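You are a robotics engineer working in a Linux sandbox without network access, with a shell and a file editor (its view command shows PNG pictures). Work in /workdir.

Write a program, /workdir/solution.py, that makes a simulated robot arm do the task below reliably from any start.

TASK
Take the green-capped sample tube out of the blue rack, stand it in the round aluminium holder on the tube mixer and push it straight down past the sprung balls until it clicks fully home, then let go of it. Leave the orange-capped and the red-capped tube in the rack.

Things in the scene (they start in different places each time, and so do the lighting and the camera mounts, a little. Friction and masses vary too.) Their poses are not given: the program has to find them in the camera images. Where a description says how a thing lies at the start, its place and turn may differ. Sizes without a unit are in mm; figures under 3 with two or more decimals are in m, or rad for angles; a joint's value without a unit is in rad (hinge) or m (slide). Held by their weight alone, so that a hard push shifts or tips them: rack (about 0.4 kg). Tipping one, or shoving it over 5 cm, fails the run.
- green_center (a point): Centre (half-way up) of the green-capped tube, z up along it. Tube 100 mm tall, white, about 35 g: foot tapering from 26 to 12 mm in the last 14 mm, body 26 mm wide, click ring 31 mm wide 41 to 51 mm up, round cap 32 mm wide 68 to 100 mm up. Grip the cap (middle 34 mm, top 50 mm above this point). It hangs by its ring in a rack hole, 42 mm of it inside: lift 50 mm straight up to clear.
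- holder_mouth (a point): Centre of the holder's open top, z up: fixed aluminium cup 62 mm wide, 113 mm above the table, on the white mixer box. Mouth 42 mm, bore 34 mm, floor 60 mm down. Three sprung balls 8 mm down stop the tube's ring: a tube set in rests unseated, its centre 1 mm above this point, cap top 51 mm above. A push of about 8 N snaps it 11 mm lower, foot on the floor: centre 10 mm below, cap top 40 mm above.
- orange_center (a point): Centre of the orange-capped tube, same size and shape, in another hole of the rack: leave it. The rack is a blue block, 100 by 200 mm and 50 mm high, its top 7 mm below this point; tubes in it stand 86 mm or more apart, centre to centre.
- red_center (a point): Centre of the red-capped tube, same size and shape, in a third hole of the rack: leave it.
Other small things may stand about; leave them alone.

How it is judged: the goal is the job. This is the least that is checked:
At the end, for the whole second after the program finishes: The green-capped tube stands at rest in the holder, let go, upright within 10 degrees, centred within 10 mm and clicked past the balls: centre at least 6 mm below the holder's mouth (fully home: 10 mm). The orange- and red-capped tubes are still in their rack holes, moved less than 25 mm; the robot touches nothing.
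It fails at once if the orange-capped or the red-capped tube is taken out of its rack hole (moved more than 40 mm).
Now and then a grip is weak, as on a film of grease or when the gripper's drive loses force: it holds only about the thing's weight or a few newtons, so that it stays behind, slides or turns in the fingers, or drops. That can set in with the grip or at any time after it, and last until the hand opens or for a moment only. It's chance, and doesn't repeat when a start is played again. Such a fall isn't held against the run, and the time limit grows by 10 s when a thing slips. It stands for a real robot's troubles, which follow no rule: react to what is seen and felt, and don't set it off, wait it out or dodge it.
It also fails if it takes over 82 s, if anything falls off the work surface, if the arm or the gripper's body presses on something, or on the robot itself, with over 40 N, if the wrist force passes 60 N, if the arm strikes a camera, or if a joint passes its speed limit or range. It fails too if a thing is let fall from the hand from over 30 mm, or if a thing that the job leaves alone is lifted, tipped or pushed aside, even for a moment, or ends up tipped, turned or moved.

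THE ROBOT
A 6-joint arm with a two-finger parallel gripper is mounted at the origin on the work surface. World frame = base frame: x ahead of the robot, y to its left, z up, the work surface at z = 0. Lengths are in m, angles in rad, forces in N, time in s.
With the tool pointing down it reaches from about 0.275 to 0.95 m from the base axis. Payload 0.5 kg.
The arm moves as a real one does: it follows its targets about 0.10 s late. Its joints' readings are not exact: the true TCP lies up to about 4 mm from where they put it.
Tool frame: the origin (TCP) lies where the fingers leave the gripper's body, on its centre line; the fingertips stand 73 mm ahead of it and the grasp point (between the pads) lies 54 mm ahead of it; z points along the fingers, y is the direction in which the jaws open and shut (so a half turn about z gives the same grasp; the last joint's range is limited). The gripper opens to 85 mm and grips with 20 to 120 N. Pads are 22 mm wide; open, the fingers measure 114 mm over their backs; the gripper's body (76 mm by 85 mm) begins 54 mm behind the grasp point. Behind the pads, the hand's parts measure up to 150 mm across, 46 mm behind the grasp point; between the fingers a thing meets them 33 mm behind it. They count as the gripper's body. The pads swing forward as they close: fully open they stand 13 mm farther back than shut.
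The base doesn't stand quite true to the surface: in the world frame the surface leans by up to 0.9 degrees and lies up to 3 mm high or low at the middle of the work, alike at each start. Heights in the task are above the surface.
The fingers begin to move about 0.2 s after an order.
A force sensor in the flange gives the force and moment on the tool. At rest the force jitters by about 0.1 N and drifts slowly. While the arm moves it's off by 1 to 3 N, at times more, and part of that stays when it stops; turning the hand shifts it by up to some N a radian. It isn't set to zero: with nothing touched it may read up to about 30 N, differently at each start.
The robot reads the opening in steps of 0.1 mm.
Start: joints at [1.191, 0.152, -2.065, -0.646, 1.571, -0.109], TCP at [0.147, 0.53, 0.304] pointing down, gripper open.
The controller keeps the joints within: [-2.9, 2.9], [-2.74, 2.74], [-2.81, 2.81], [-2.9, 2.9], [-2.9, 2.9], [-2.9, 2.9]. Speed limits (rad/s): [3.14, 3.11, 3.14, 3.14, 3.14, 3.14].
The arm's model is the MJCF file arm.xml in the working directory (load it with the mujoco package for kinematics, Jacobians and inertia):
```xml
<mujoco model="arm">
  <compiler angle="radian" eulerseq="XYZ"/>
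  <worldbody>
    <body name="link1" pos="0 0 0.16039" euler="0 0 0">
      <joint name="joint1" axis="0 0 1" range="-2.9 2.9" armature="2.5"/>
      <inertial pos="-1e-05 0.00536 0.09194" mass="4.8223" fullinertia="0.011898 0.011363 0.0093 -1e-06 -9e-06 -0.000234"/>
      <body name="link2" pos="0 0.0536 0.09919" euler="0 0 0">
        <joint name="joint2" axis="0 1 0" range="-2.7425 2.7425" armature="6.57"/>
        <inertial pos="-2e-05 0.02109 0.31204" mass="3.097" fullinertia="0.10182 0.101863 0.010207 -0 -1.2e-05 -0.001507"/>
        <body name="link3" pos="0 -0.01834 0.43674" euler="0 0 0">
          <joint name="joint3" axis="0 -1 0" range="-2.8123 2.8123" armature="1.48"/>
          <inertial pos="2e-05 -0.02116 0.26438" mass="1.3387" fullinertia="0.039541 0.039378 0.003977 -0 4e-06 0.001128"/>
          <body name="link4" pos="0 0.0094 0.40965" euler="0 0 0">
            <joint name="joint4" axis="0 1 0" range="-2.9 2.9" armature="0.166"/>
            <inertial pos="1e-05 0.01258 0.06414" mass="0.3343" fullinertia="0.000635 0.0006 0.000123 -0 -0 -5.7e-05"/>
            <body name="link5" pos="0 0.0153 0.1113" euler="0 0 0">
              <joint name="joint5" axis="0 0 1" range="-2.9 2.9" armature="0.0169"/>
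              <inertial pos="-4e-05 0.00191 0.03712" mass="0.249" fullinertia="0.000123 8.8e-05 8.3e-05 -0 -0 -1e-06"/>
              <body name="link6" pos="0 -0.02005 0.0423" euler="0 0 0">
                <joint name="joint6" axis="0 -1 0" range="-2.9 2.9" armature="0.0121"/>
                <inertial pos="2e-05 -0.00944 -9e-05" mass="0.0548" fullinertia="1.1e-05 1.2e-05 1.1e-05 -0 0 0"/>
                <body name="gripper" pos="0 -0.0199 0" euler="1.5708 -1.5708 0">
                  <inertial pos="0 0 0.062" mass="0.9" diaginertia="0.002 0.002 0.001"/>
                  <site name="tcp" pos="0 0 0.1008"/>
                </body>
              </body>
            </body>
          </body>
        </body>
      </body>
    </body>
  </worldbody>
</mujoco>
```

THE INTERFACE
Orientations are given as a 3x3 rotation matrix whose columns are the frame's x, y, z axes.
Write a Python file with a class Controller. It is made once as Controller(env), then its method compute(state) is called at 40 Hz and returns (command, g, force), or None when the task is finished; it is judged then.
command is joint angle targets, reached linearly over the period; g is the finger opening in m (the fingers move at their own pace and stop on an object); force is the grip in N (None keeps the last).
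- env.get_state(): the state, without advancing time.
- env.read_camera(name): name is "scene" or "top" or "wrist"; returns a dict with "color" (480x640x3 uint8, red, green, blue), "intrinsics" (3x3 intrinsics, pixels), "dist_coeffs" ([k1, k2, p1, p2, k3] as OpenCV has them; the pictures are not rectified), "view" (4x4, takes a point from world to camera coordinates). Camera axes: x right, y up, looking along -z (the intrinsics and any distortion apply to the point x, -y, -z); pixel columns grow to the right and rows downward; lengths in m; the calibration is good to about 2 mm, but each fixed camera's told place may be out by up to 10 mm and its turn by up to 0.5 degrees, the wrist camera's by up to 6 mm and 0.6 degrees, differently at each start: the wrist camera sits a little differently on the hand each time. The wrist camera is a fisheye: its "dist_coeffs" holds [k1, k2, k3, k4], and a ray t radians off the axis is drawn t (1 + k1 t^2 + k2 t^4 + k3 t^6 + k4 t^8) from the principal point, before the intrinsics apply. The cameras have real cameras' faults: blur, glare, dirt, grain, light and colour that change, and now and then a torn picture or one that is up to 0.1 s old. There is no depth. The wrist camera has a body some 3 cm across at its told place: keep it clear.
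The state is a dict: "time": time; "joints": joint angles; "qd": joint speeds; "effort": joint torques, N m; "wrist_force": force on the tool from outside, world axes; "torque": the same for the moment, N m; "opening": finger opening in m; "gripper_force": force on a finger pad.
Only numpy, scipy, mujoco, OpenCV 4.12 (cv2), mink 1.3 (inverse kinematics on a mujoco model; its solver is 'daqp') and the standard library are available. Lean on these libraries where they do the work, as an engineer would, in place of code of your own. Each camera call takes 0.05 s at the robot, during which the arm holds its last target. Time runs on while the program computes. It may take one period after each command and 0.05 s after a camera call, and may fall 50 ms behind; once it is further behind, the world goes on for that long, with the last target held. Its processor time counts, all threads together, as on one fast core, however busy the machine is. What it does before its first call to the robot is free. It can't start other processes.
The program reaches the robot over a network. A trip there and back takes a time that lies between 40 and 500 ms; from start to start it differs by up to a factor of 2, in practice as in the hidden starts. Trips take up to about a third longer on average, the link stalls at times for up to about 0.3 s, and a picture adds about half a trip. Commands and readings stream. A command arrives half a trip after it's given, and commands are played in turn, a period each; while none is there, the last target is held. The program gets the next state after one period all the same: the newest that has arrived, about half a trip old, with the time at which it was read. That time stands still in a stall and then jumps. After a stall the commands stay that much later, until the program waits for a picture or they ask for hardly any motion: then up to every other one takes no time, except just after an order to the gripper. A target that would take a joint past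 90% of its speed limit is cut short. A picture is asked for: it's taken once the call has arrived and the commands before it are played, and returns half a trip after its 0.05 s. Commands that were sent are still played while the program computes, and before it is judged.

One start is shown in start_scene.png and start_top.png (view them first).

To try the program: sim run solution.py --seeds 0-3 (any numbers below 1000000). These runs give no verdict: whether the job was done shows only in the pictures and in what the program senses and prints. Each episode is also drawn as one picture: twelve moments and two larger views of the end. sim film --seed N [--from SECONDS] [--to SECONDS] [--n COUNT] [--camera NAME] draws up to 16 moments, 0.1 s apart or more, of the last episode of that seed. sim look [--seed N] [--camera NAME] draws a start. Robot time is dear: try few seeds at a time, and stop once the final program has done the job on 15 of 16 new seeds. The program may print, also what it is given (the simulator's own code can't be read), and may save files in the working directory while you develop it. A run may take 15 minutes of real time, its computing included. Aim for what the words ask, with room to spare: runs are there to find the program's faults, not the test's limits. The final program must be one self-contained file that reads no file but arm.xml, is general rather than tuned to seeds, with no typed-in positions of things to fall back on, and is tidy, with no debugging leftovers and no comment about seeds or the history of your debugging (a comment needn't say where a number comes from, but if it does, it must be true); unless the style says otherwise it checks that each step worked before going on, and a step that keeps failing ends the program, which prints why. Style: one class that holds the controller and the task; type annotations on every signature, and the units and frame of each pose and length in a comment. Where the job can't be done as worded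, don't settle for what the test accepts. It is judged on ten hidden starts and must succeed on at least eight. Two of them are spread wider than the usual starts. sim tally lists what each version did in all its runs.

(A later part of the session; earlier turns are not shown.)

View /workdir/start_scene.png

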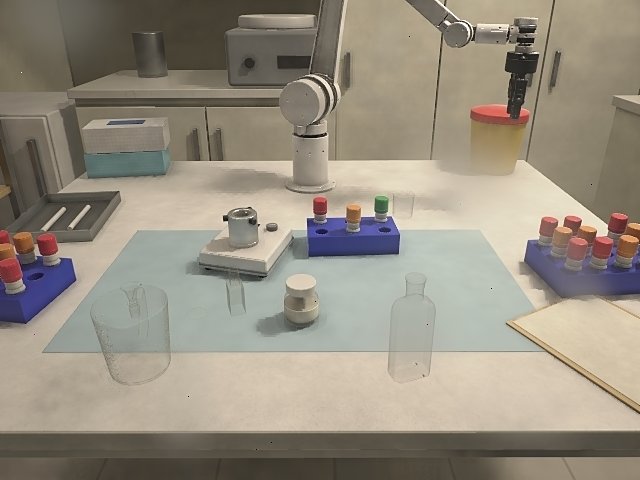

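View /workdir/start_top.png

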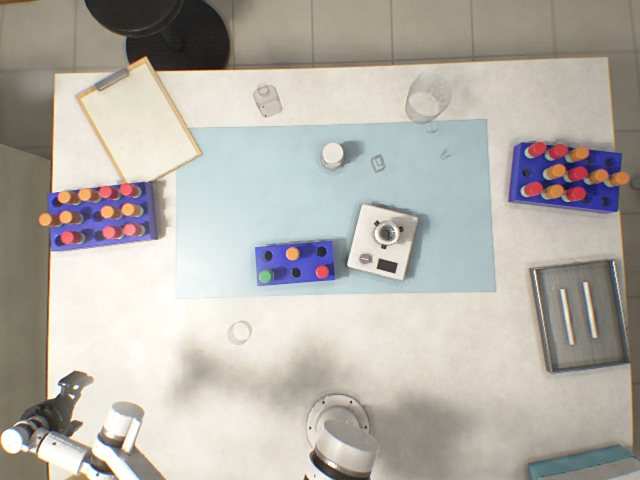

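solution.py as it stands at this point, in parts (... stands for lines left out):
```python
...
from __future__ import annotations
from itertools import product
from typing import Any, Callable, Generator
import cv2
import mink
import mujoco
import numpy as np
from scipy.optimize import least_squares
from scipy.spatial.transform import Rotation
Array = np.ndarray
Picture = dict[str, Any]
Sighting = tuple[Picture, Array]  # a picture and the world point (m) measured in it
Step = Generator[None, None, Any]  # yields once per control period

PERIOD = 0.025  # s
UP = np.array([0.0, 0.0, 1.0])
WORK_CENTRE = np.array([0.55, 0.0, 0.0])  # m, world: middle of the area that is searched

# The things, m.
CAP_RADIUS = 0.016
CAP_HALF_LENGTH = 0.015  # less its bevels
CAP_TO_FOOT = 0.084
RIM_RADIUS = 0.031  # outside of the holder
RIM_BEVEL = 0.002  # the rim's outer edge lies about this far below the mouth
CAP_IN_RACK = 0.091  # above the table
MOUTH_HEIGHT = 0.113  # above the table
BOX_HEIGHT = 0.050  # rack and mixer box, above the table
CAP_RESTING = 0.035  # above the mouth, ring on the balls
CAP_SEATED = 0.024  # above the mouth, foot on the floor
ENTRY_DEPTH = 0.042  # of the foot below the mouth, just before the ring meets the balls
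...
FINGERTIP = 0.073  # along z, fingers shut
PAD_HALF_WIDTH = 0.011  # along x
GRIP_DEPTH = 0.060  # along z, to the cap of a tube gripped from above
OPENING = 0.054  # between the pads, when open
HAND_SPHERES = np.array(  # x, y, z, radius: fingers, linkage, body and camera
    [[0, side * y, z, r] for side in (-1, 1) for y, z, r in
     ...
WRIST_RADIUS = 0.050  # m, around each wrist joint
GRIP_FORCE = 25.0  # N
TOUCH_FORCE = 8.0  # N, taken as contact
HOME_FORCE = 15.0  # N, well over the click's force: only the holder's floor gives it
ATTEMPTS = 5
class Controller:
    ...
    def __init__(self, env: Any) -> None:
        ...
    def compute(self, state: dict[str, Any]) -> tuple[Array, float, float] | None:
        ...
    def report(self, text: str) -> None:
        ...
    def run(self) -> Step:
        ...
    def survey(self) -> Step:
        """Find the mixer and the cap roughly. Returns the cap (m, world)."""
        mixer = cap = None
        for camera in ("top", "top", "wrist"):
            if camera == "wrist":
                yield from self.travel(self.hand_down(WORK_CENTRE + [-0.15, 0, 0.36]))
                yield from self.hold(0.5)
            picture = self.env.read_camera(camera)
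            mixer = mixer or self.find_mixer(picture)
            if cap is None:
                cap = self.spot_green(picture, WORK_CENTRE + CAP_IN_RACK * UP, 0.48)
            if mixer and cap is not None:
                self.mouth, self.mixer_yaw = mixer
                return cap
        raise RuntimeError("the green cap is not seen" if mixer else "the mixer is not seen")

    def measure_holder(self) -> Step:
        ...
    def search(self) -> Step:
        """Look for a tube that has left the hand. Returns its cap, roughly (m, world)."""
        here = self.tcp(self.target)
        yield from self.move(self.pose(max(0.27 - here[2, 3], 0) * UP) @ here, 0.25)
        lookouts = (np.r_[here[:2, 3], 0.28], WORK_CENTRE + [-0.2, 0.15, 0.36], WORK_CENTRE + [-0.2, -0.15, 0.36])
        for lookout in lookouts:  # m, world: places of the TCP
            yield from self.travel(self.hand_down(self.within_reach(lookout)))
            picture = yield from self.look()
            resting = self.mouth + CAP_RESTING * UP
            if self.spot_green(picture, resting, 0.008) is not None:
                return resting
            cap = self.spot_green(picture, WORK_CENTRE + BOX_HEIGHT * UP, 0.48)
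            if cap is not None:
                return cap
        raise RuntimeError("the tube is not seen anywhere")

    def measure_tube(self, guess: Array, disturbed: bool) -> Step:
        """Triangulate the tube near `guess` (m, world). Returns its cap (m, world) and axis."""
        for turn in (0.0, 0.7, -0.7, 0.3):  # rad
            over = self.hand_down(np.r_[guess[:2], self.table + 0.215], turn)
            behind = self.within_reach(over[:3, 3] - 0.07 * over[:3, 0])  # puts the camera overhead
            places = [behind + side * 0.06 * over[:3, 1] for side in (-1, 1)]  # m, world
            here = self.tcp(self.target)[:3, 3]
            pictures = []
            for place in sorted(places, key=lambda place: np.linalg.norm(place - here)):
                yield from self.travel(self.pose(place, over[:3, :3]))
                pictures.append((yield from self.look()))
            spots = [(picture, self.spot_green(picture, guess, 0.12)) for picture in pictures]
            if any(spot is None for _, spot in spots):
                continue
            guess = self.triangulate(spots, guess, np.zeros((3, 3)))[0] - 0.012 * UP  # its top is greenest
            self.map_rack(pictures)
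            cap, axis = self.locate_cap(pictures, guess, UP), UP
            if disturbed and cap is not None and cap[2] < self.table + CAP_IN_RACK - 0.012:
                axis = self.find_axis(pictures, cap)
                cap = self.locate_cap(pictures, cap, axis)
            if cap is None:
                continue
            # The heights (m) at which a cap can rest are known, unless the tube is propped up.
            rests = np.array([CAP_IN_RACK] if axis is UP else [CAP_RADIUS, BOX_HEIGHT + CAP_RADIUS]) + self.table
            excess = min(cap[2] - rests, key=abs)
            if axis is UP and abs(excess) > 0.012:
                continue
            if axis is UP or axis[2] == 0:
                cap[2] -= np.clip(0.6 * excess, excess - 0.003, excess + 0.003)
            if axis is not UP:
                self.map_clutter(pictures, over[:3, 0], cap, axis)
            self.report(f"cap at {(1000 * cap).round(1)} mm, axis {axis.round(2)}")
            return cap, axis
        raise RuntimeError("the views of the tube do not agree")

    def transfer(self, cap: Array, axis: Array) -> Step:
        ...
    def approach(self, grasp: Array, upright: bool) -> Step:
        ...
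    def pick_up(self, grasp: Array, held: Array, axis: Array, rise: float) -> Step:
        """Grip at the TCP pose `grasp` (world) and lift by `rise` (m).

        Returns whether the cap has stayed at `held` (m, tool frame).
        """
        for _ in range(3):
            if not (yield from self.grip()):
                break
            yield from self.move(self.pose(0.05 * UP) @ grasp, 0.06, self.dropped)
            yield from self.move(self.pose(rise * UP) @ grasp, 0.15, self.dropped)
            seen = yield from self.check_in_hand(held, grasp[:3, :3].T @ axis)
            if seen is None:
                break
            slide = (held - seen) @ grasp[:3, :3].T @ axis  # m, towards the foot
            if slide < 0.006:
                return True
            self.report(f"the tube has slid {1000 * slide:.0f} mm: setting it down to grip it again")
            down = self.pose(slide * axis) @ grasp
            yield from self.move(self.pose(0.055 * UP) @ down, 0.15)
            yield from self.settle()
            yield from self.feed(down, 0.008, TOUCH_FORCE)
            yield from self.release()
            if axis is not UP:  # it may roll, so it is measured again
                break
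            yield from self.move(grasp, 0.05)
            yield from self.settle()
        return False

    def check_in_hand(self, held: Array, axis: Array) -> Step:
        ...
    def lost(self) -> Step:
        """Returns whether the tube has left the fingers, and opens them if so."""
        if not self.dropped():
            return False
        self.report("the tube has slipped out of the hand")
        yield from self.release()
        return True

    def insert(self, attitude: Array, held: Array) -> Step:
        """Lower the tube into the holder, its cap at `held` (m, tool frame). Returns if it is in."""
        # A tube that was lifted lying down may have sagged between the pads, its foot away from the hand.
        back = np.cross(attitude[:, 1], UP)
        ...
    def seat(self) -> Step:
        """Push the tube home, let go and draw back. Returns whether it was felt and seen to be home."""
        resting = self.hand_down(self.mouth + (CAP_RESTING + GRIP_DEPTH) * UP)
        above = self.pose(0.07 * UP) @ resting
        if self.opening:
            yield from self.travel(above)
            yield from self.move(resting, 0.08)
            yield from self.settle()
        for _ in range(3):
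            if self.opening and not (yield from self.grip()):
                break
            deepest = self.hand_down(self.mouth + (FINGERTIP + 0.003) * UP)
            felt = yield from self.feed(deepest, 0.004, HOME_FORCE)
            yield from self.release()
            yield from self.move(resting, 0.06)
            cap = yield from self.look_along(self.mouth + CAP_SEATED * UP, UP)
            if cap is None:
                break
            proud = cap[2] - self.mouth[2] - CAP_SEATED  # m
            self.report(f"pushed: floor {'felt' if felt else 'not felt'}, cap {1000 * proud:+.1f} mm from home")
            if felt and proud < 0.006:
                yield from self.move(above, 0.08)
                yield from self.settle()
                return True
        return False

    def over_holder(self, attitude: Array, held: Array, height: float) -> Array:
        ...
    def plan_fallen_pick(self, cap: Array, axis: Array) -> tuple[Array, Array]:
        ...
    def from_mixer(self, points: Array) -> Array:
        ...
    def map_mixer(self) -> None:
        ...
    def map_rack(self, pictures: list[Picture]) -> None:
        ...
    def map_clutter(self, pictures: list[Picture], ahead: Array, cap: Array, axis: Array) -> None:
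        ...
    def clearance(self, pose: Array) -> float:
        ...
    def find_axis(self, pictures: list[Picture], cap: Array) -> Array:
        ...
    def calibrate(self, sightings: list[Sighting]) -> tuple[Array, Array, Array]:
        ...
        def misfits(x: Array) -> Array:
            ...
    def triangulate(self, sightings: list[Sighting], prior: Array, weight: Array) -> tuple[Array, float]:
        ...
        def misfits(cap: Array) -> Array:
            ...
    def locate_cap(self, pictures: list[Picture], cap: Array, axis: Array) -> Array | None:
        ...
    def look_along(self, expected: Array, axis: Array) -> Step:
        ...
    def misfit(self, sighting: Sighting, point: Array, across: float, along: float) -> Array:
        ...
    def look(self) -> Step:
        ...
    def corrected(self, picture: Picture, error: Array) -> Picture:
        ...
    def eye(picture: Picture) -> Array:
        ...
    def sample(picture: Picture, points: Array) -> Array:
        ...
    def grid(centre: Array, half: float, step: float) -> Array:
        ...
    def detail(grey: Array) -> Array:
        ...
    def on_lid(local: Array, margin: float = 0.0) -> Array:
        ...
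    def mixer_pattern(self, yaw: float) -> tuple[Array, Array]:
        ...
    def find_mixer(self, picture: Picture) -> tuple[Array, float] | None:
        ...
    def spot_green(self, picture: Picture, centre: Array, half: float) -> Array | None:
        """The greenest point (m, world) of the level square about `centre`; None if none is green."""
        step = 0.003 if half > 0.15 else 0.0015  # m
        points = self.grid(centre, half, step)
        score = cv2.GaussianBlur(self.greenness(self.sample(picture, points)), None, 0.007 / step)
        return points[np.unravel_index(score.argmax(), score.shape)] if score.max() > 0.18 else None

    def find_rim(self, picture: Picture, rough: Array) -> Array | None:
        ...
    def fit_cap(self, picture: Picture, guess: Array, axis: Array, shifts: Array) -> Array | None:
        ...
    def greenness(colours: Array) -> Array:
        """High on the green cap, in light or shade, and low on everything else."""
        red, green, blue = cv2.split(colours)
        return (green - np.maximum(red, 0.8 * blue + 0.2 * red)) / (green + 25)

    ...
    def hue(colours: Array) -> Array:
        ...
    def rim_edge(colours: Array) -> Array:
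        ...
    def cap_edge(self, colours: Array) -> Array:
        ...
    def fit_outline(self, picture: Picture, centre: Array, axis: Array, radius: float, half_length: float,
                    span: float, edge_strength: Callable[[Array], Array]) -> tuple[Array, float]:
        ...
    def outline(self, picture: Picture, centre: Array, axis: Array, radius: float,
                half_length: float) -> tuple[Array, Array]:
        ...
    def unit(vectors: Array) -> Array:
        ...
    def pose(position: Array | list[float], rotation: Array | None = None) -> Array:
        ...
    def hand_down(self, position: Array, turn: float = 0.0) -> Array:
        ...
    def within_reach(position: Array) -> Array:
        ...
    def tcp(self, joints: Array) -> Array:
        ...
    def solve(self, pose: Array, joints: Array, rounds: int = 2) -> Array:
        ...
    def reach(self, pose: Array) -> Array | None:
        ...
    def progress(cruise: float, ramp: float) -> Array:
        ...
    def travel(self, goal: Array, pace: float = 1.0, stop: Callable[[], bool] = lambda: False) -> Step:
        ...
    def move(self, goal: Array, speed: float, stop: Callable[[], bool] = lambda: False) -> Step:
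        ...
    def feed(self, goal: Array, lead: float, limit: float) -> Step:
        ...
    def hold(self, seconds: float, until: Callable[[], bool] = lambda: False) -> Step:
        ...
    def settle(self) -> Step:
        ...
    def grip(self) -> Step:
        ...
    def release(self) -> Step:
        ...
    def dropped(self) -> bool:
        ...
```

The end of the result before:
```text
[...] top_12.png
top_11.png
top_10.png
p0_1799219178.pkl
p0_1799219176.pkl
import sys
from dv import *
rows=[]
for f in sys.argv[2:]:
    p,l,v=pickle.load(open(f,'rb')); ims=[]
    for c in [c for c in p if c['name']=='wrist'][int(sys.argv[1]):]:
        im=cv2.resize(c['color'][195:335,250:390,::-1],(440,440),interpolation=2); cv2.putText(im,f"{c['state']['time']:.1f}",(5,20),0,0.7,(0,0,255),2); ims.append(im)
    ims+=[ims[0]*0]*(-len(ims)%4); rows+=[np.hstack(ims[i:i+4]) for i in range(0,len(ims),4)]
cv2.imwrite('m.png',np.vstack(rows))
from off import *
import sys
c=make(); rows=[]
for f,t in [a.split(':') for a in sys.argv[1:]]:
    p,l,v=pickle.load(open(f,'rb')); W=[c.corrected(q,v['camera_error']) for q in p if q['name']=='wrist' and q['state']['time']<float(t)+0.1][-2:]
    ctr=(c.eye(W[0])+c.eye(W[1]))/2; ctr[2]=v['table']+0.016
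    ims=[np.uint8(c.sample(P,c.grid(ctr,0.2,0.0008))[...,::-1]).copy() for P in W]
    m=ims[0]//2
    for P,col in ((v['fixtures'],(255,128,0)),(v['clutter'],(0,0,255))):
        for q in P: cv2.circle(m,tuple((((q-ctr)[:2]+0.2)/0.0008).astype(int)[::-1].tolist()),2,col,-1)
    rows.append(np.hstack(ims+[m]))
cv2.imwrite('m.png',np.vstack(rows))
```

```bash
cd /workdir && cat solution.py wrap.txt > dev.py && sim run dev.py --seeds 104,102; cat off.py dv.py
```

```text
seed 104: ran (25.22 s, 0.19 s of it while the program computed)
  peaks (forces smoothed over 0.04 s; joint_speed as a share of its limit): {'wrist_N': 2.08, 'joint_speed': 0.6}
  printed:
    [ 8.6 s] holder at [ 520.5 -156.1  113.8] mm
    [23.8 s] giving up: the views of the tube do not agree
    d/r_112194_5110.pkl
seed 102: ran (36.08 s, 0.33 s of it while the program computed)
  peaks (forces smoothed over 0.04 s; joint_speed as a share of its limit): {'wrist_N': 21.58, 'joint_speed': 0.61}
  printed:
    [ 8.3 s] holder at [ 551.5 -185.5  108.4] mm
    [15.6 s] cap at [518.3 183.5  87.3] mm, axis [0. 0. 1.]
    [33.2 s] pushed: floor felt, cap +1.9 mm from home
    [34.5 s] done: the tube is home and let go
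    d/r_91720_5590.pkl
seed 102 drawn, picture: /workdir/pics/film_36_102.png
seed 104 drawn, picture: /workdir/pics/film_36_104.png
2 run
from dv import *
import solution as S, time
class E:
    def get_state(s): return {'joints':np.array([1.191, 0.152, -2.065, -0.646, 1.571, -0.109]),'time':0}
def make(): return S.Controller(E())
import pickle,glob,cv2,numpy as np
np.set_printoptions(precision=4,suppress=True,linewidth=200)
def project(cam,P):
    c=(P@cam['view'][:3,:3].T+cam['view'][:3,3])*[1,-1,-1]
    k=cam['dist_coeffs']; K=cam['intrinsics']; h=np.hypot(c[...,0],c[...,1])+1e-12
    if len(k)==4:
        t=np.arctan2(h,c[...,2]); s=t*(1+k[0]*t**2+k[1]*t**4)/h
    else:
        r=h/c[...,2]; s=(1+k[0]*r**2+k[1]*r**4)/c[...,2]
    return np.stack([K[0,0]*c[...,0]*s+K[0,2],K[1,1]*c[...,1]*s+K[1,2]],-1)
def rect(cam,c,half,res):
    g=np.arange(-half,half+1e-9,res); X,Y=np.meshgrid(g+c[0],g+c[1],indexing='ij')
    return cv2.remap(cam['color'],project(cam,np.stack([X,Y,X*0+c[2]],-1)).astype(np.float32),None,cv2.INTER_CUBIC)
import mujoco
_m=mujoco.MjModel.from_xml_path('arm.xml'); _d=mujoco.MjData(_m)
def fk(q):
    _d.qpos[:]=q; mujoco.mj_kinematics(_m,_d); T=np.eye(4); T[:3,:3]=_d.site_xmat[0].reshape(3,3); T[:3,3]=_d.site_xpos[0]; return T
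```

```bash
cd /workdir && cat > off8.py <<'E'
from off import *
import sys
c=make(); rows=[]
for f in sys.argv[1:]:
    p,l,v=pickle.load(open(f,'rb'))
    print(f,v['camera_error'],v['table'])
    guess=c.spot_green(p[0],S.WORK_CENTRE+S.CAP_IN_RACK*S.UP,0.48); print('top',guess)
    W=[c.corrected(q,v['camera_error']) for q in p if q['name']=='wrist' and np.linalg.norm(c.eye(q)[:2]-guess[:2])<0.12 and q['state']['opening']>0.045]
    row=[]
    for i in range(0,len(W)-1,2):
        P=W[i:i+2]
        spots=[(q,c.spot_green(q,guess,0.12)) for q in P]
        print([q['state']['time'] for q in P],[s for _,s in spots])
        if any(s is None for _,s in spots): 
            print([cv2.GaussianBlur(c.greenness(c.sample(q,c.grid(guess,0.12,0.0015))),None,0.007/0.0015).max() for q in P])
        else:
            g,m=c.triangulate(spots,guess,np.zeros((3,3))); guess=g-0.012*S.UP; print(' guess',guess,m)
            cap=guess; shifts = c.grid(np.zeros(3), 0.012, 0.002).reshape(-1, 3)
            for _ in range(2):
                s=[(q,c.fit_cap(q,cap,S.UP,shifts)) for q in P]
                if any(x is None for _,x in s): print('  none'); break
                cap,m=c.triangulate(s,cap,np.zeros((3,3))); print('  ',[x for _,x in s],cap,m)
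        for q in P: row.append(np.uint8(c.sample(q,c.grid(guess,0.04,0.0003)))[...,::-1])
    row+=[row[0]*0]*(-len(row)%4); rows+=[np.hstack(row[i:i+4]) for i in range(0,len(row),4)]
cv2.imwrite('m.png',np.vstack(rows))
E
python off8.py d/r_112194_5110.pkl d/r_91720_5590.pkl
```

View /workdir/m.png

```text
d/r_112194_5110.pkl [ 0.001   0.0023  0.0002  0.0012 -0.0006  0.0001] 0.0007955289190250542
top [0.589 0.36  0.091]
[10.95, 12.65] [array([0.598, 0.366, 0.091]), None]
[np.float32(0.4240956), np.float32(0.11145022)]
[14.475, 16.1833] [None, array([0.595 , 0.3615, 0.091 ])]
[np.float32(0.06262694), np.float32(0.38819322)]
[18.4, 20.1083] [array([0.604, 0.366, 0.091]), None]
[np.float32(0.4111649), np.float32(0.10388136)]
[22.1083, 23.7667] [None, array([0.5965, 0.3645, 0.091 ])]
[np.float32(0.10563769), np.float32(0.40886554)]
d/r_91720_5590.pkl [ 0.0009 -0.0031  0.0018 -0.0014 -0.0004 -0.    ] -0.004614123546209173
top [0.523 0.189 0.091]
[10.5667, 12.2333] [array([0.517, 0.186, 0.091]), None]
[np.float32(0.3267526), np.float32(0.1769276)]
[14.0, 15.5917] [array([0.5215, 0.1815, 0.091 ]), array([0.5155, 0.186 , 0.091 ])]
 guess [0.5192 0.1839 0.0902] 0.3984796901199921
   [array([0.5177, 0.1829, 0.0897]), array([0.5193, 0.184 , 0.0902])] [0.5183 0.1835 0.0887] 0.7601701678676391
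   [array([0.5179, 0.1827, 0.0884]), array([0.5187, 0.1842, 0.0887])] [0.5183 0.1835 0.0887] 0.7502169875940379
```

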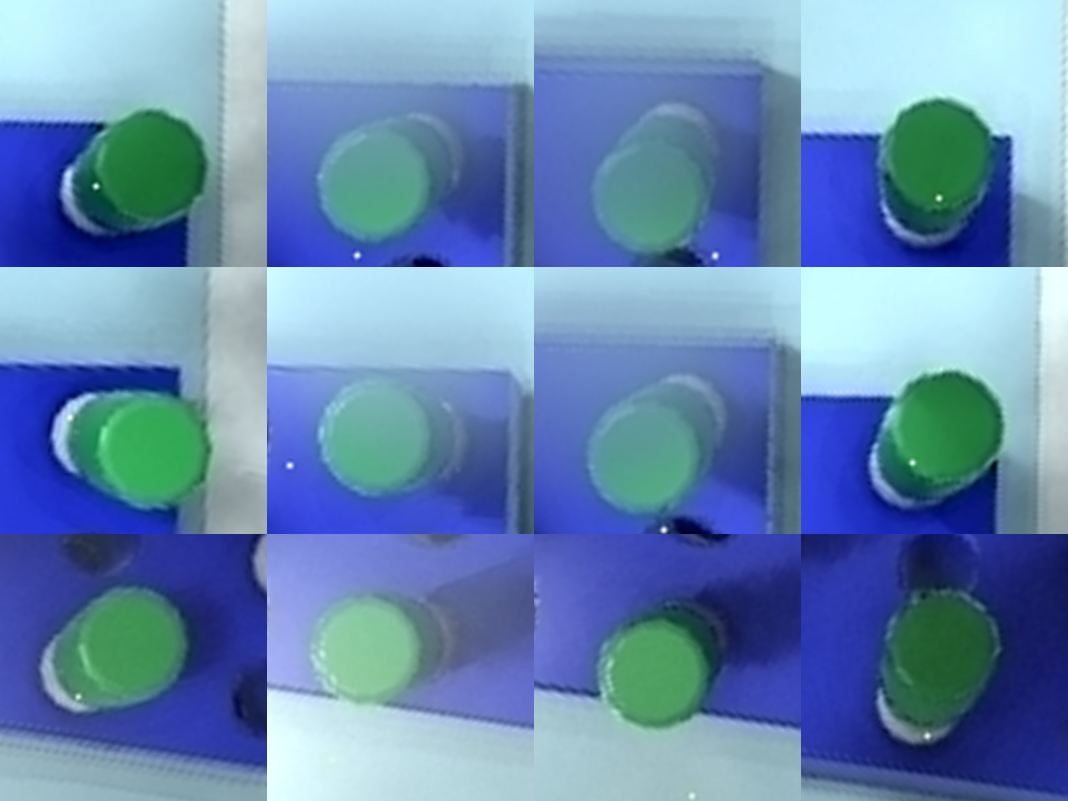

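```bash
cd /workdir && cat > off9.py <<'E'
from off import *
c=make()
p,l,v=pickle.load(open('d/r_112194_5110.pkl','rb'))
W=[q for q in p if q['name']=='wrist']
cv2.imwrite('m.png',np.vstack([np.hstack([q['color'][...,::-1] for q in (p[0],W[3])]),np.hstack([q['color'][...,::-1] for q in W[4:6]])]))
import os
for f in sorted(glob.glob('d/r_*.pkl'),key=os.path.getmtime):
    p,l,v=pickle.load(open(f,'rb'))
    if 'camera_error' not in v: continue
    pts=c.grid(S.WORK_CENTRE+S.CAP_IN_RACK*S.UP,0.48,0.003)
    def two(q,pts,step):
        s=cv2.GaussianBlur(c.greenness(c.sample(q,pts)),None,0.007/step); g=pts[np.unravel_index(s.argmax(),s.shape)]
        far=np.linalg.norm(pts-g,axis=2)>0.04
        return g,s.max(),s[far].max(),np.median(s)
    g,a,b,_=two(p[0],pts,0.003); out=f'{f:24s} top {a:.2f}/{b:.2f} '
    for q in [q for q in p if q['name']=='wrist' and np.linalg.norm(c.eye(q)[:2]-g[:2])<0.12 and q['state']['opening']>0.045][:8]:
        _,a,b,m=two(q,c.grid(g,0.12,0.0015),0.0015); out+=f' | {a:.2f}/{b:.2f}'
    print(out)
E
python off9.py
```

View /workdir/m.png

```text
d/r_1799220253.pkl       top 0.25/0.03  | 0.41/0.08 | 0.35/0.04 | 0.44/0.06
d/r_1799220412.pkl       top 0.31/0.04  | 0.34/0.05 | 0.33/0.06 | 0.37/0.06
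d/r_1799220963.pkl       top 0.30/0.01  | 0.37/0.02 | 0.38/0.04
d/r_1799220965.pkl       top 0.29/0.02  | 0.34/0.02 | 0.39/0.02
d/r_1799220967.pkl       top 0.21/0.01  | 0.34/0.01 | 0.40/0.01
d/r_346438_5940.pkl      top 0.31/0.04  | 0.37/0.04 | 0.44/0.04 | 0.40/0.05 | 0.40/0.04 | 0.35/0.04 | 0.46/0.04
d/r_534768_5020.pkl      top 0.31/0.07  | 0.42/0.11 | 0.40/0.09
d/r_428532_5380.pkl      top 0.28/0.03  | 0.23/0.02 | 0.28/0.03
d/r_87566_5710.pkl       top 0.30/0.02  | 0.36/0.19 | 0.34/0.29 | 0.31/0.22 | 0.38/0.19 | 0.32/0.27
d/r_978701_5440.pkl      top 0.28/0.03  | 0.34/0.04 | 0.38/0.04
d/r_237844_5530.pkl      top 0.31/0.04  | 0.36/0.04 | 0.36/0.03
d/r_120147_4960.pkl      top 0.32/0.02  | 0.42/0.05 | 0.36/0.03
d/r_58266_5860.pkl       top 0.28/0.08  | 0.37/0.04 | 0.35/0.04 | 0.32/0.04 | 0.37/0.04 | 0.33/0.04
d/r_77808_5260.pkl       top 0.32/0.05  | 0.34/0.02 | 0.38/0.03
d/r_697887_4960.pkl      top 0.32/0.02  | 0.42/0.05 | 0.36/0.03
d/r_761247_5440.pkl      top 0.28/0.03  | 0.34/0.04 | 0.38/0.04
d/r_124211_5530.pkl      top 0.33/0.03  | 0.31/0.05 | 0.29/0.07
d/r_512636_5440.pkl      top 0.28/0.03  | 0.34/0.04 | 0.38/0.04
d/r_112194_5110.pkl      top 0.29/0.01  | 0.42/0.05 | 0.11/0.05 | 0.06/0.05 | 0.39/0.05 | 0.41/0.05 | 0.10/0.05 | 0.11/0.05 | 0.41/0.05
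d/r_91720_5590.pkl       top 0.29/0.02  | 0.32/0.03 | 0.18/0.02 | 0.31/0.03 | 0.33/0.03
```

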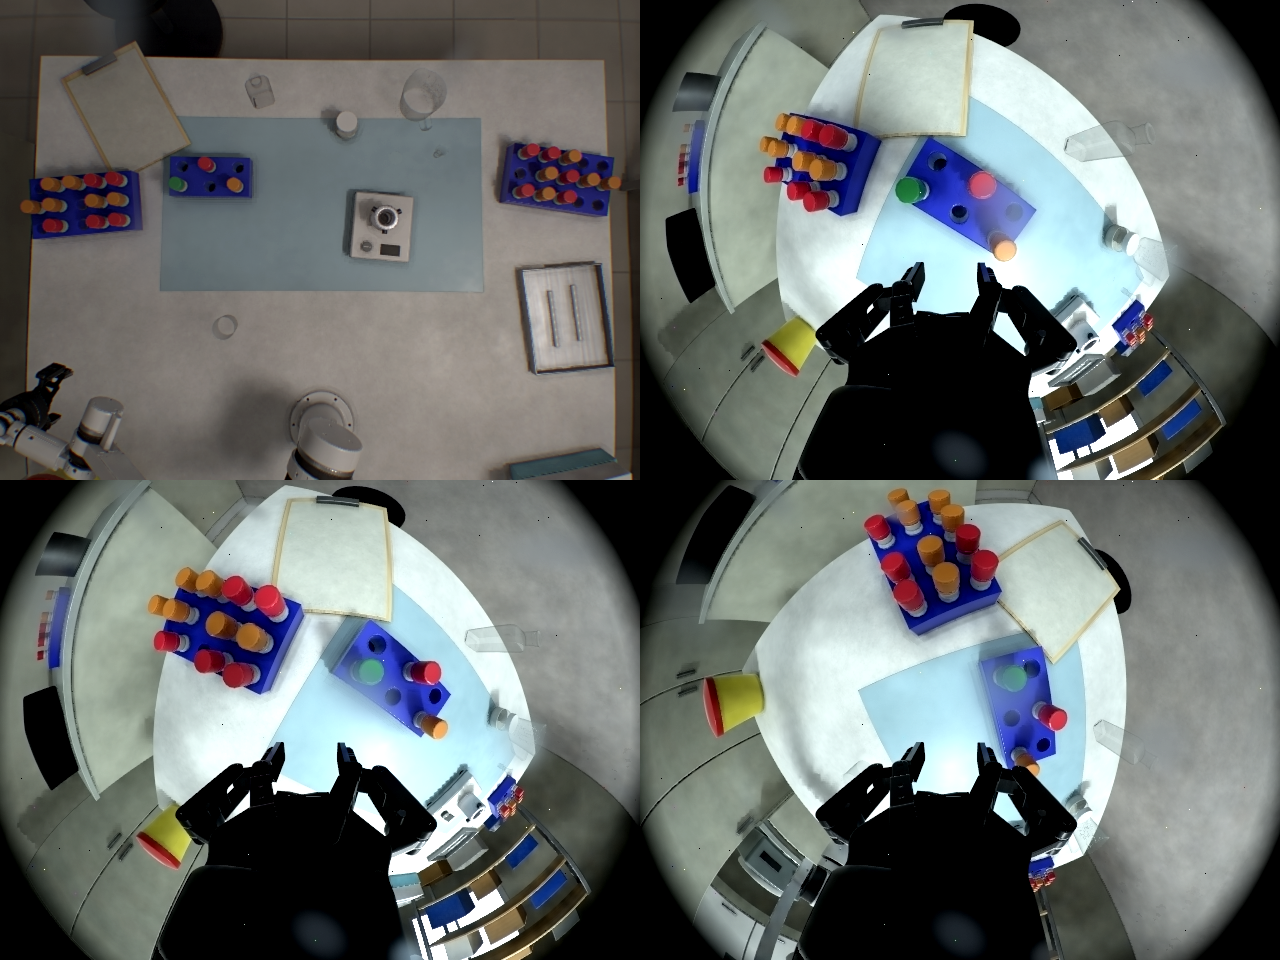

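```bash
cd /workdir && cat > off10.py <<'E'
from off import *
import os
c=make()
def smudge(q,P,a,sig=24,veil=(140,150,185)):
    u=project(q,P); y,x=np.mgrid[:480,:640]
    m=(a*np.exp(-((x-u[0])**2+(y-u[1])**2)/(2*sig**2)))[...,None]
    im=np.float32(q['color'])
    return {**q,'color':np.uint8(im*(1-m)+m*np.array(veil)*im.mean()/110)}
if __name__=='__main__':
  for f in sorted(glob.glob('d/r_*.pkl'),key=os.path.getmtime):
    p,l,v=pickle.load(open(f,'rb'))
    if 'camera_error' not in v or np.isnan(v['table']): continue
    M=v['mouth']; g=c.spot_green(p[0],S.WORK_CENTRE+S.CAP_IN_RACK*S.UP,0.48)
    out=f'{f:22s}'
    for a in (0.5,0.7):
        m=c.find_mixer(smudge(p[0],M,a)); out+=' mix '+('None' if m is None else f'{1000*np.linalg.norm((m[0]-M)[:2]):4.0f}')
        pts=c.grid(g,0.03,0.003); out+=f" g {cv2.GaussianBlur(c.greenness(c.sample(smudge(p[0],g,a),pts)),None,0.007/0.003).max():.2f}"
        c.mixer_yaw=v['mixer_yaw']; rough=c.find_mixer(p[0])[0]
        out+=' rim'
        for q in [q for q in p if q['name']=='wrist'][:3]:
            r0=c.find_rim(q,rough); r=c.find_rim(smudge(q,M,a),rough)
            out+=' None' if r is None or r0 is None else f' {1000*np.linalg.norm((r-r0)[:2]):4.1f}'
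        q=c.corrected(p[-1],v['camera_error']); e=M+S.CAP_SEATED*S.UP
        def la(q):
            s=c.fit_cap(q,e,S.UP,np.outer(np.arange(-0.03,0.03,0.002),S.UP))
            if s is None: return ' None'
            cap,mis=c.triangulate([(q,s)],e,(np.eye(3)-0.95*np.outer(S.UP,S.UP))/0.001); return f' {1000*(cap-e)[2]:+4.1f}({mis:.1f})'
        out+=' seat'+la(q)+la(smudge(q,e,a))+' |'
    print(out)
  p,l,v=pickle.load(open('d/r_87566_5710.pkl','rb')); g=c.spot_green(p[0],S.WORK_CENTRE+S.CAP_IN_RACK*S.UP,0.48)
  W=[q for q in p if q['name']=='wrist' and np.linalg.norm(c.eye(q)[:2]-g[:2])<0.12 and q['state']['opening']>0.045]
  p2,_,_=pickle.load(open('d/r_112194_5110.pkl','rb')); q=p2[4]
  cv2.imwrite('m.png',np.vstack([np.hstack([W[0]['color'],W[1]['color']]),np.hstack([smudge(q,np.array([.595,.363,.1]),a)['color'] for a in (.5,.7)])])[...,::-1])
E
python off10.py
```

View /workdir/m.png

```text
Traceback (most recent call last):
  File "/workdir/off10.py", line 12, in <module>
    if 'camera_error' not in v or np.isnan(v['table']): continue
                                           ~^^^^^^^^^
KeyError: 'table'
```

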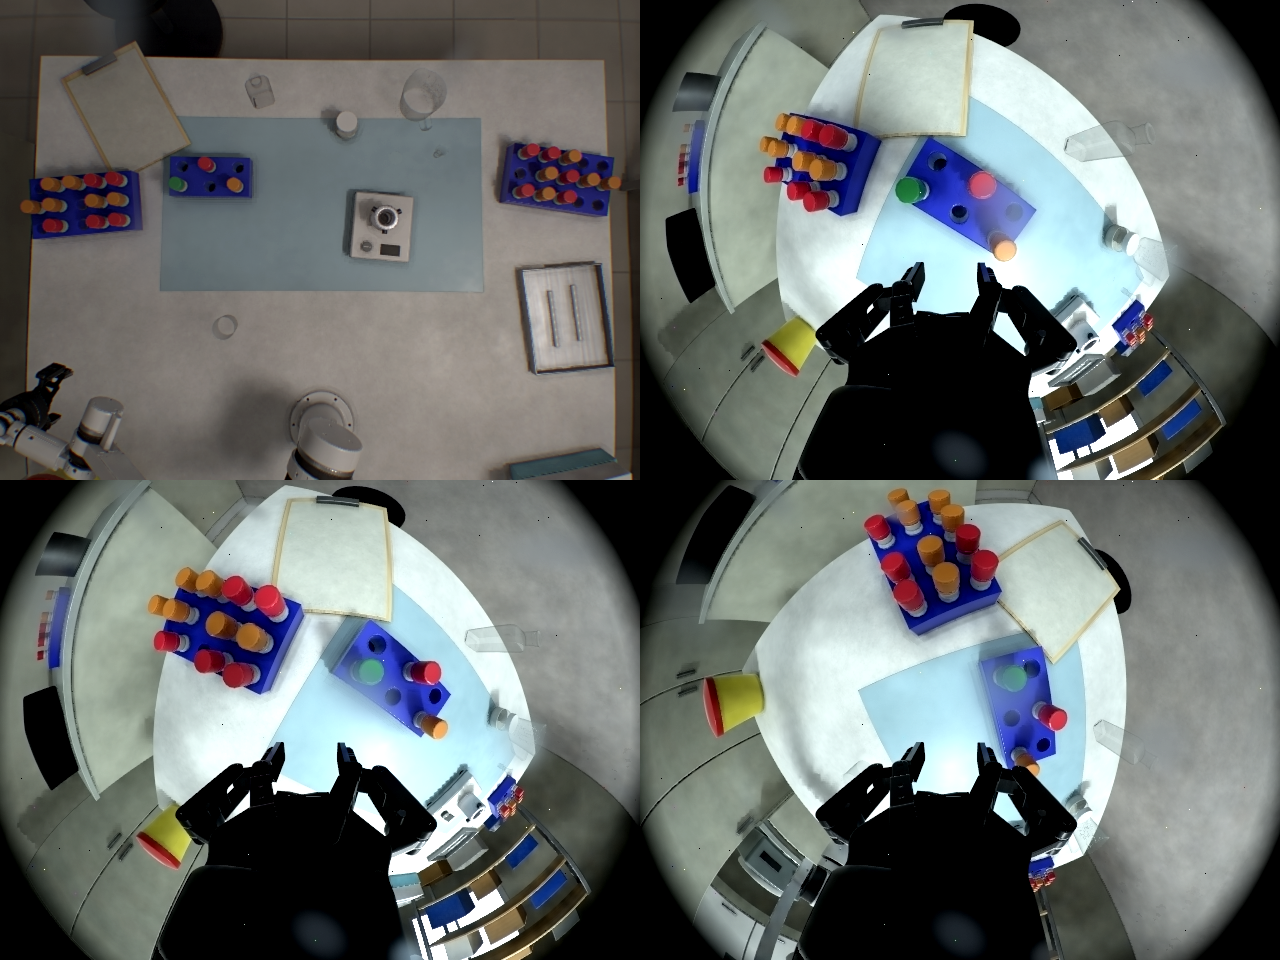

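```bash
cd /workdir && sed -i "s/if 'camera_error' not in v or np.isnan(v\['table'\]): continue/if 'mixer_yaw' not in v or np.isnan(v.get('table',np.nan)): continue/" off10.py && python off10.py
```

View /workdir/m.png

```text
d/r_978701_5440.pkl    mix    5 g 0.04 rim  0.0  0.0  0.0 seat None None | mix    5 g -0.04 rim  0.0  0.0  0.0 seat None None |
d/r_237844_5530.pkl    mix    6 g 0.06 rim  0.1  0.0  0.0 seat +2.3(0.6) +2.3(0.6) | mix    6 g -0.03 rim  0.0  0.0  0.0 seat +2.3(0.6) None |
d/r_120147_4960.pkl    mix   15 g 0.05 rim  0.0  0.0  0.0 seat +0.0(0.8) +0.1(0.8) | mix   15 g -0.03 rim  0.0  0.0  0.0 seat +0.0(0.8) +0.1(0.8) |
d/r_58266_5860.pkl     mix   12 g 0.06 rim  0.0  0.1  0.0 seat -1.7(0.7) -1.8(0.7) | mix   12 g -0.02 rim  0.0  0.1  0.0 seat -1.7(0.7) None |
d/r_77808_5260.pkl     mix   14 g 0.06 rim  0.0  0.0  0.1 seat None None | mix   14 g -0.03 rim  0.0  0.0  0.1 seat None None |
d/r_697887_4960.pkl    mix   15 g 0.05 rim  0.0  0.0  0.0 seat +1.3(0.7) +1.0(0.8) | mix   15 g -0.03 rim  0.0  0.0  0.0 seat +1.3(0.7) +1.4(0.8) |
d/r_761247_5440.pkl    mix    5 g 0.04 rim  0.1  0.1  0.0 seat None None | mix    5 g -0.04 rim  0.1  0.0  0.0 seat None None |
d/r_124211_5530.pkl    mix    8 g 0.08 rim  0.0  0.0  0.0 seat +1.9(0.3) +1.6(0.2) | mix    8 g -0.02 rim  0.0  0.0  0.0 seat +1.9(0.3) None |
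d/r_512636_5440.pkl    mix    5 g 0.04 rim  0.0  0.0  0.0 seat +2.0(0.3) +1.6(0.3) | mix    5 g -0.04 rim  0.0  0.0  0.0 seat +2.0(0.3) None |
d/r_112194_5110.pkl    mix   10 g 0.03 rim  0.0  0.0  0.0 seat None None | mix   10 g -0.05 rim  0.0  0.0  0.0 seat None None |
d/r_91720_5590.pkl     mix    9 g 0.03 rim  0.1  0.0  1.3 seat +1.9(0.4) +1.9(0.4) | mix    9 g -0.05 rim  0.0  0.0  1.3 seat +1.9(0.4) None |
```

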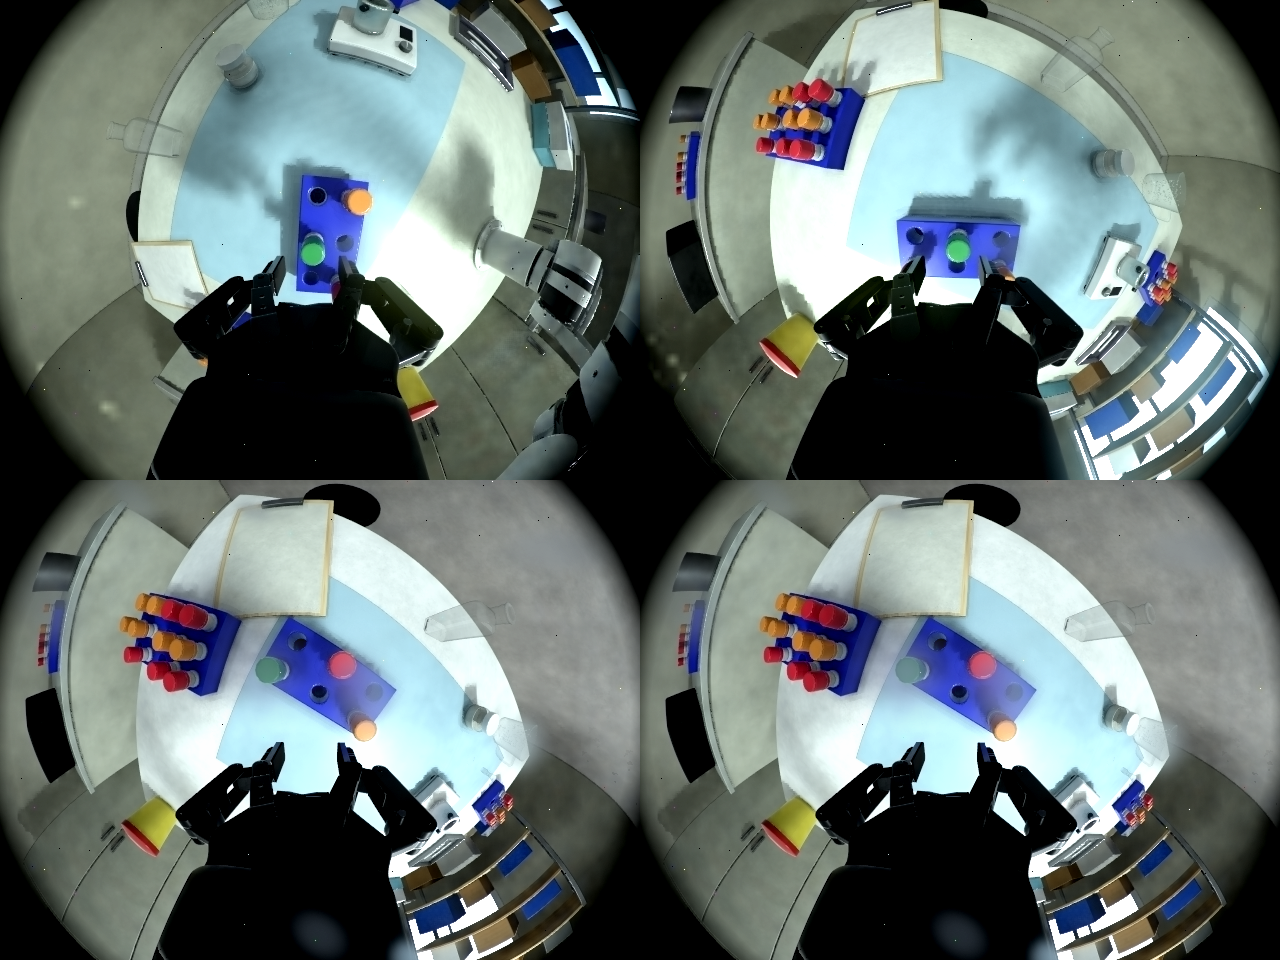

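```bash
cd /workdir && cp solution.py prev.py && python - <<'E'
s=open('solution.py').read()
def rep(a,b):
    global s
    assert s.count(a)==1,a
    s=s.replace(a,b)
rep('''        for turn in (0.0, 0.7, -0.7, 0.3):  # rad
            over = self.hand_down(np.r_[guess[:2], self.table + 0.215], turn)
            behind = self.within_reach(over[:3, 3] - 0.07 * over[:3, 0])  # puts the camera overhead
            places = [behind + side * 0.06 * over[:3, 1] for side in (-1, 1)]  # m, world
''','''        # The hand's turn (rad) and offset (m, tool x and y). The first puts the camera overhead; the others
        # bring the cap to other parts of the picture, clear of glare or of dirt on the lens.
        for turn, *offset in ((0.0, -0.07, 0.0), (0.3, -0.11, 0.05), (-0.3, -0.11, -0.05), (0.7, -0.14, 0.0)):
            over = self.hand_down(np.r_[guess[:2], self.table + 0.215], turn)
            middle = over[:3, 3] + over[:3, :2] @ offset
            places = [self.within_reach(middle) + side * 0.06 * over[:3, 1] for side in (-1, 1)]  # m, world
''')
rep('''        return (green - np.maximum(red, 0.8 * blue + 0.2 * red)) / (green + 25)''',
'''        rival = np.max([red, 0.8 * blue + 0.2 * red, 2 * red - blue], axis=0)  # grey, blue and yellow
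        return (green - rival) / (green + 25)''')
rep("score.max() > 0.18 else None","score.max() > 0.15 else None")
rep('''            yield from self.release()
            yield from self.move(resting, 0.06)
            cap = yield from self.look_along(self.mouth + CAP_SEATED * UP, UP)
            if cap is None:
                break
            proud = cap[2] - self.mouth[2] - CAP_SEATED  # m
            self.report(f"pushed: floor {'felt' if felt else 'not felt'}, cap {1000 * proud:+.1f} mm from home")
''','''            stopped = self.tcp(self.state["joints"])[2, 3] - GRIP_DEPTH  # m, world z of the cap, by the joints
            yield from self.release()
            yield from self.move(resting, 0.06)
            cap = yield from self.look_along(self.mouth + CAP_SEATED * UP, UP)
            proud = (stopped if cap is None else cap[2]) - self.mouth[2] - CAP_SEATED  # m
            self.report(f"pushed: floor {'felt' if felt else 'not felt'}, cap {1000 * proud:+.1f} mm from home"
                        f" by the {'joints' if cap is None else 'camera'}")
''')
rep("Returns whether it was felt and seen to be home.","Returns whether force and height show it is home.")
rep('''        for camera in ("top", "top", "wrist"):
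            if camera == "wrist":
                yield from self.travel(self.hand_down(WORK_CENTRE + [-0.15, 0, 0.36]))
                yield from self.hold(0.5)
            picture = self.env.read_camera(camera)
''','''        for lookout in (None, None, *LOOKOUTS):  # the top camera twice, then the wrist camera
            if lookout is None:
                picture = self.env.read_camera("top")
            else:
                yield from self.travel(self.hand_down(lookout))
                picture = yield from self.look()
''')
rep('''        lookouts = (np.r_[here[:2, 3], 0.28], WORK_CENTRE + [-0.2, 0.15, 0.36], WORK_CENTRE + [-0.2, -0.15, 0.36])
        for lookout in lookouts:  # m, world: places of the TCP
''','''        for lookout in (np.r_[here[:2, 3], 0.28], *LOOKOUTS):
''')
rep('''middle of the area that is searched
''','''middle of the area that is searched
LOOKOUTS = WORK_CENTRE + [[-0.15, 0.15, 0.36], [-0.15, -0.15, 0.36]]  # m, world: TCP places that overlook it
''')
open('solution.py','w').write(s)
E
python off9.py; cat > off11.py <<'E'
from off import *
import os
c=make()
for f in sorted(glob.glob('d/r_*.pkl'),key=os.path.getmtime):
    p,l,v=pickle.load(open(f,'rb'))
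    if 'mouth' not in v: continue
    # the last opening of the fingers
    idx=[i for i in range(1,len(l)) if l[i][2]>0.04 and l[i-1][2]<0.01]
    if not idx: continue
    st=l[idx[-1]][0]; T=fk(st['joints'])
    if np.linalg.norm((T[:3,3]-v['mouth'])[:2])<0.01: print(f, f"{1000*(T[2,3]-S.GRIP_DEPTH-v['mouth'][2]-S.CAP_SEATED):+.1f}")
E
python off11.py; sim look --seed 102 --camera scene
```

```text
d/r_1799220253.pkl       top 0.25/0.02  | 0.41/0.07 | 0.35/0.04 | 0.44/0.06
d/r_1799220412.pkl       top 0.31/0.04  | 0.34/0.05 | 0.33/0.05 | 0.37/0.05
d/r_1799220963.pkl       top 0.30/0.01  | 0.37/0.02 | 0.38/0.04
d/r_1799220965.pkl       top 0.29/0.01  | 0.34/0.02 | 0.39/0.01
d/r_1799220967.pkl       top 0.21/0.01  | 0.34/0.01 | 0.40/0.01
d/r_346438_5940.pkl      top 0.31/0.04  | 0.37/0.04 | 0.44/0.04 | 0.40/0.05 | 0.40/0.04 | 0.35/0.04 | 0.46/0.04
d/r_534768_5020.pkl      top 0.31/0.07  | 0.42/0.11 | 0.40/0.09
d/r_428532_5380.pkl      top 0.28/0.03  | 0.23/0.02 | 0.28/0.03
d/r_87566_5710.pkl       top 0.30/0.01  | 0.36/0.18 | 0.34/0.28 | 0.31/0.13 | 0.38/0.16 | 0.32/0.26
d/r_978701_5440.pkl      top 0.28/0.02  | 0.34/0.04 | 0.38/0.04
d/r_237844_5530.pkl      top 0.28/0.02  | 0.36/0.04 | 0.36/0.03
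d/r_120147_4960.pkl      top 0.32/0.01  | 0.42/0.05 | 0.36/0.03
d/r_58266_5860.pkl       top 0.28/0.07  | 0.37/0.04 | 0.35/0.04 | 0.32/0.04 | 0.37/0.04 | 0.33/0.04
d/r_77808_5260.pkl       top 0.32/0.05  | 0.34/0.02 | 0.38/0.02
d/r_697887_4960.pkl      top 0.32/0.01  | 0.42/0.05 | 0.36/0.03
d/r_761247_5440.pkl      top 0.28/0.02  | 0.34/0.04 | 0.38/0.04
d/r_124211_5530.pkl      top 0.29/0.01  | 0.31/0.05 | 0.29/0.07
d/r_512636_5440.pkl      top 0.28/0.02  | 0.34/0.04 | 0.38/0.04
d/r_112194_5110.pkl      top 0.29/0.01  | 0.42/0.05 | 0.11/0.05 | 0.06/0.05 | 0.39/0.05 | 0.41/0.05 | 0.10/0.05 | 0.11/0.05 | 0.41/0.05
d/r_91720_5590.pkl       top 0.29/0.02  | 0.32/0.03 | 0.18/0.02 | 0.31/0.03 | 0.33/0.03
d/r_1799220253.pkl -1.6
d/r_1799220412.pkl +0.6
d/r_1799220963.pkl +14.1
d/r_1799220965.pkl +11.1
d/r_1799220967.pkl +0.2
d/r_534768_5020.pkl -0.6
d/r_428532_5380.pkl -0.7
d/r_87566_5710.pkl +0.2
d/r_237844_5530.pkl -0.7
d/r_120147_4960.pkl -0.8
d/r_58266_5860.pkl -0.7
d/r_77808_5260.pkl +89.8
d/r_697887_4960.pkl -0.6
d/r_124211_5530.pkl +0.1
d/r_512636_5440.pkl -0.5
d/r_91720_5590.pkl -3.1
picture: /workdir/pics/look_33.png
```

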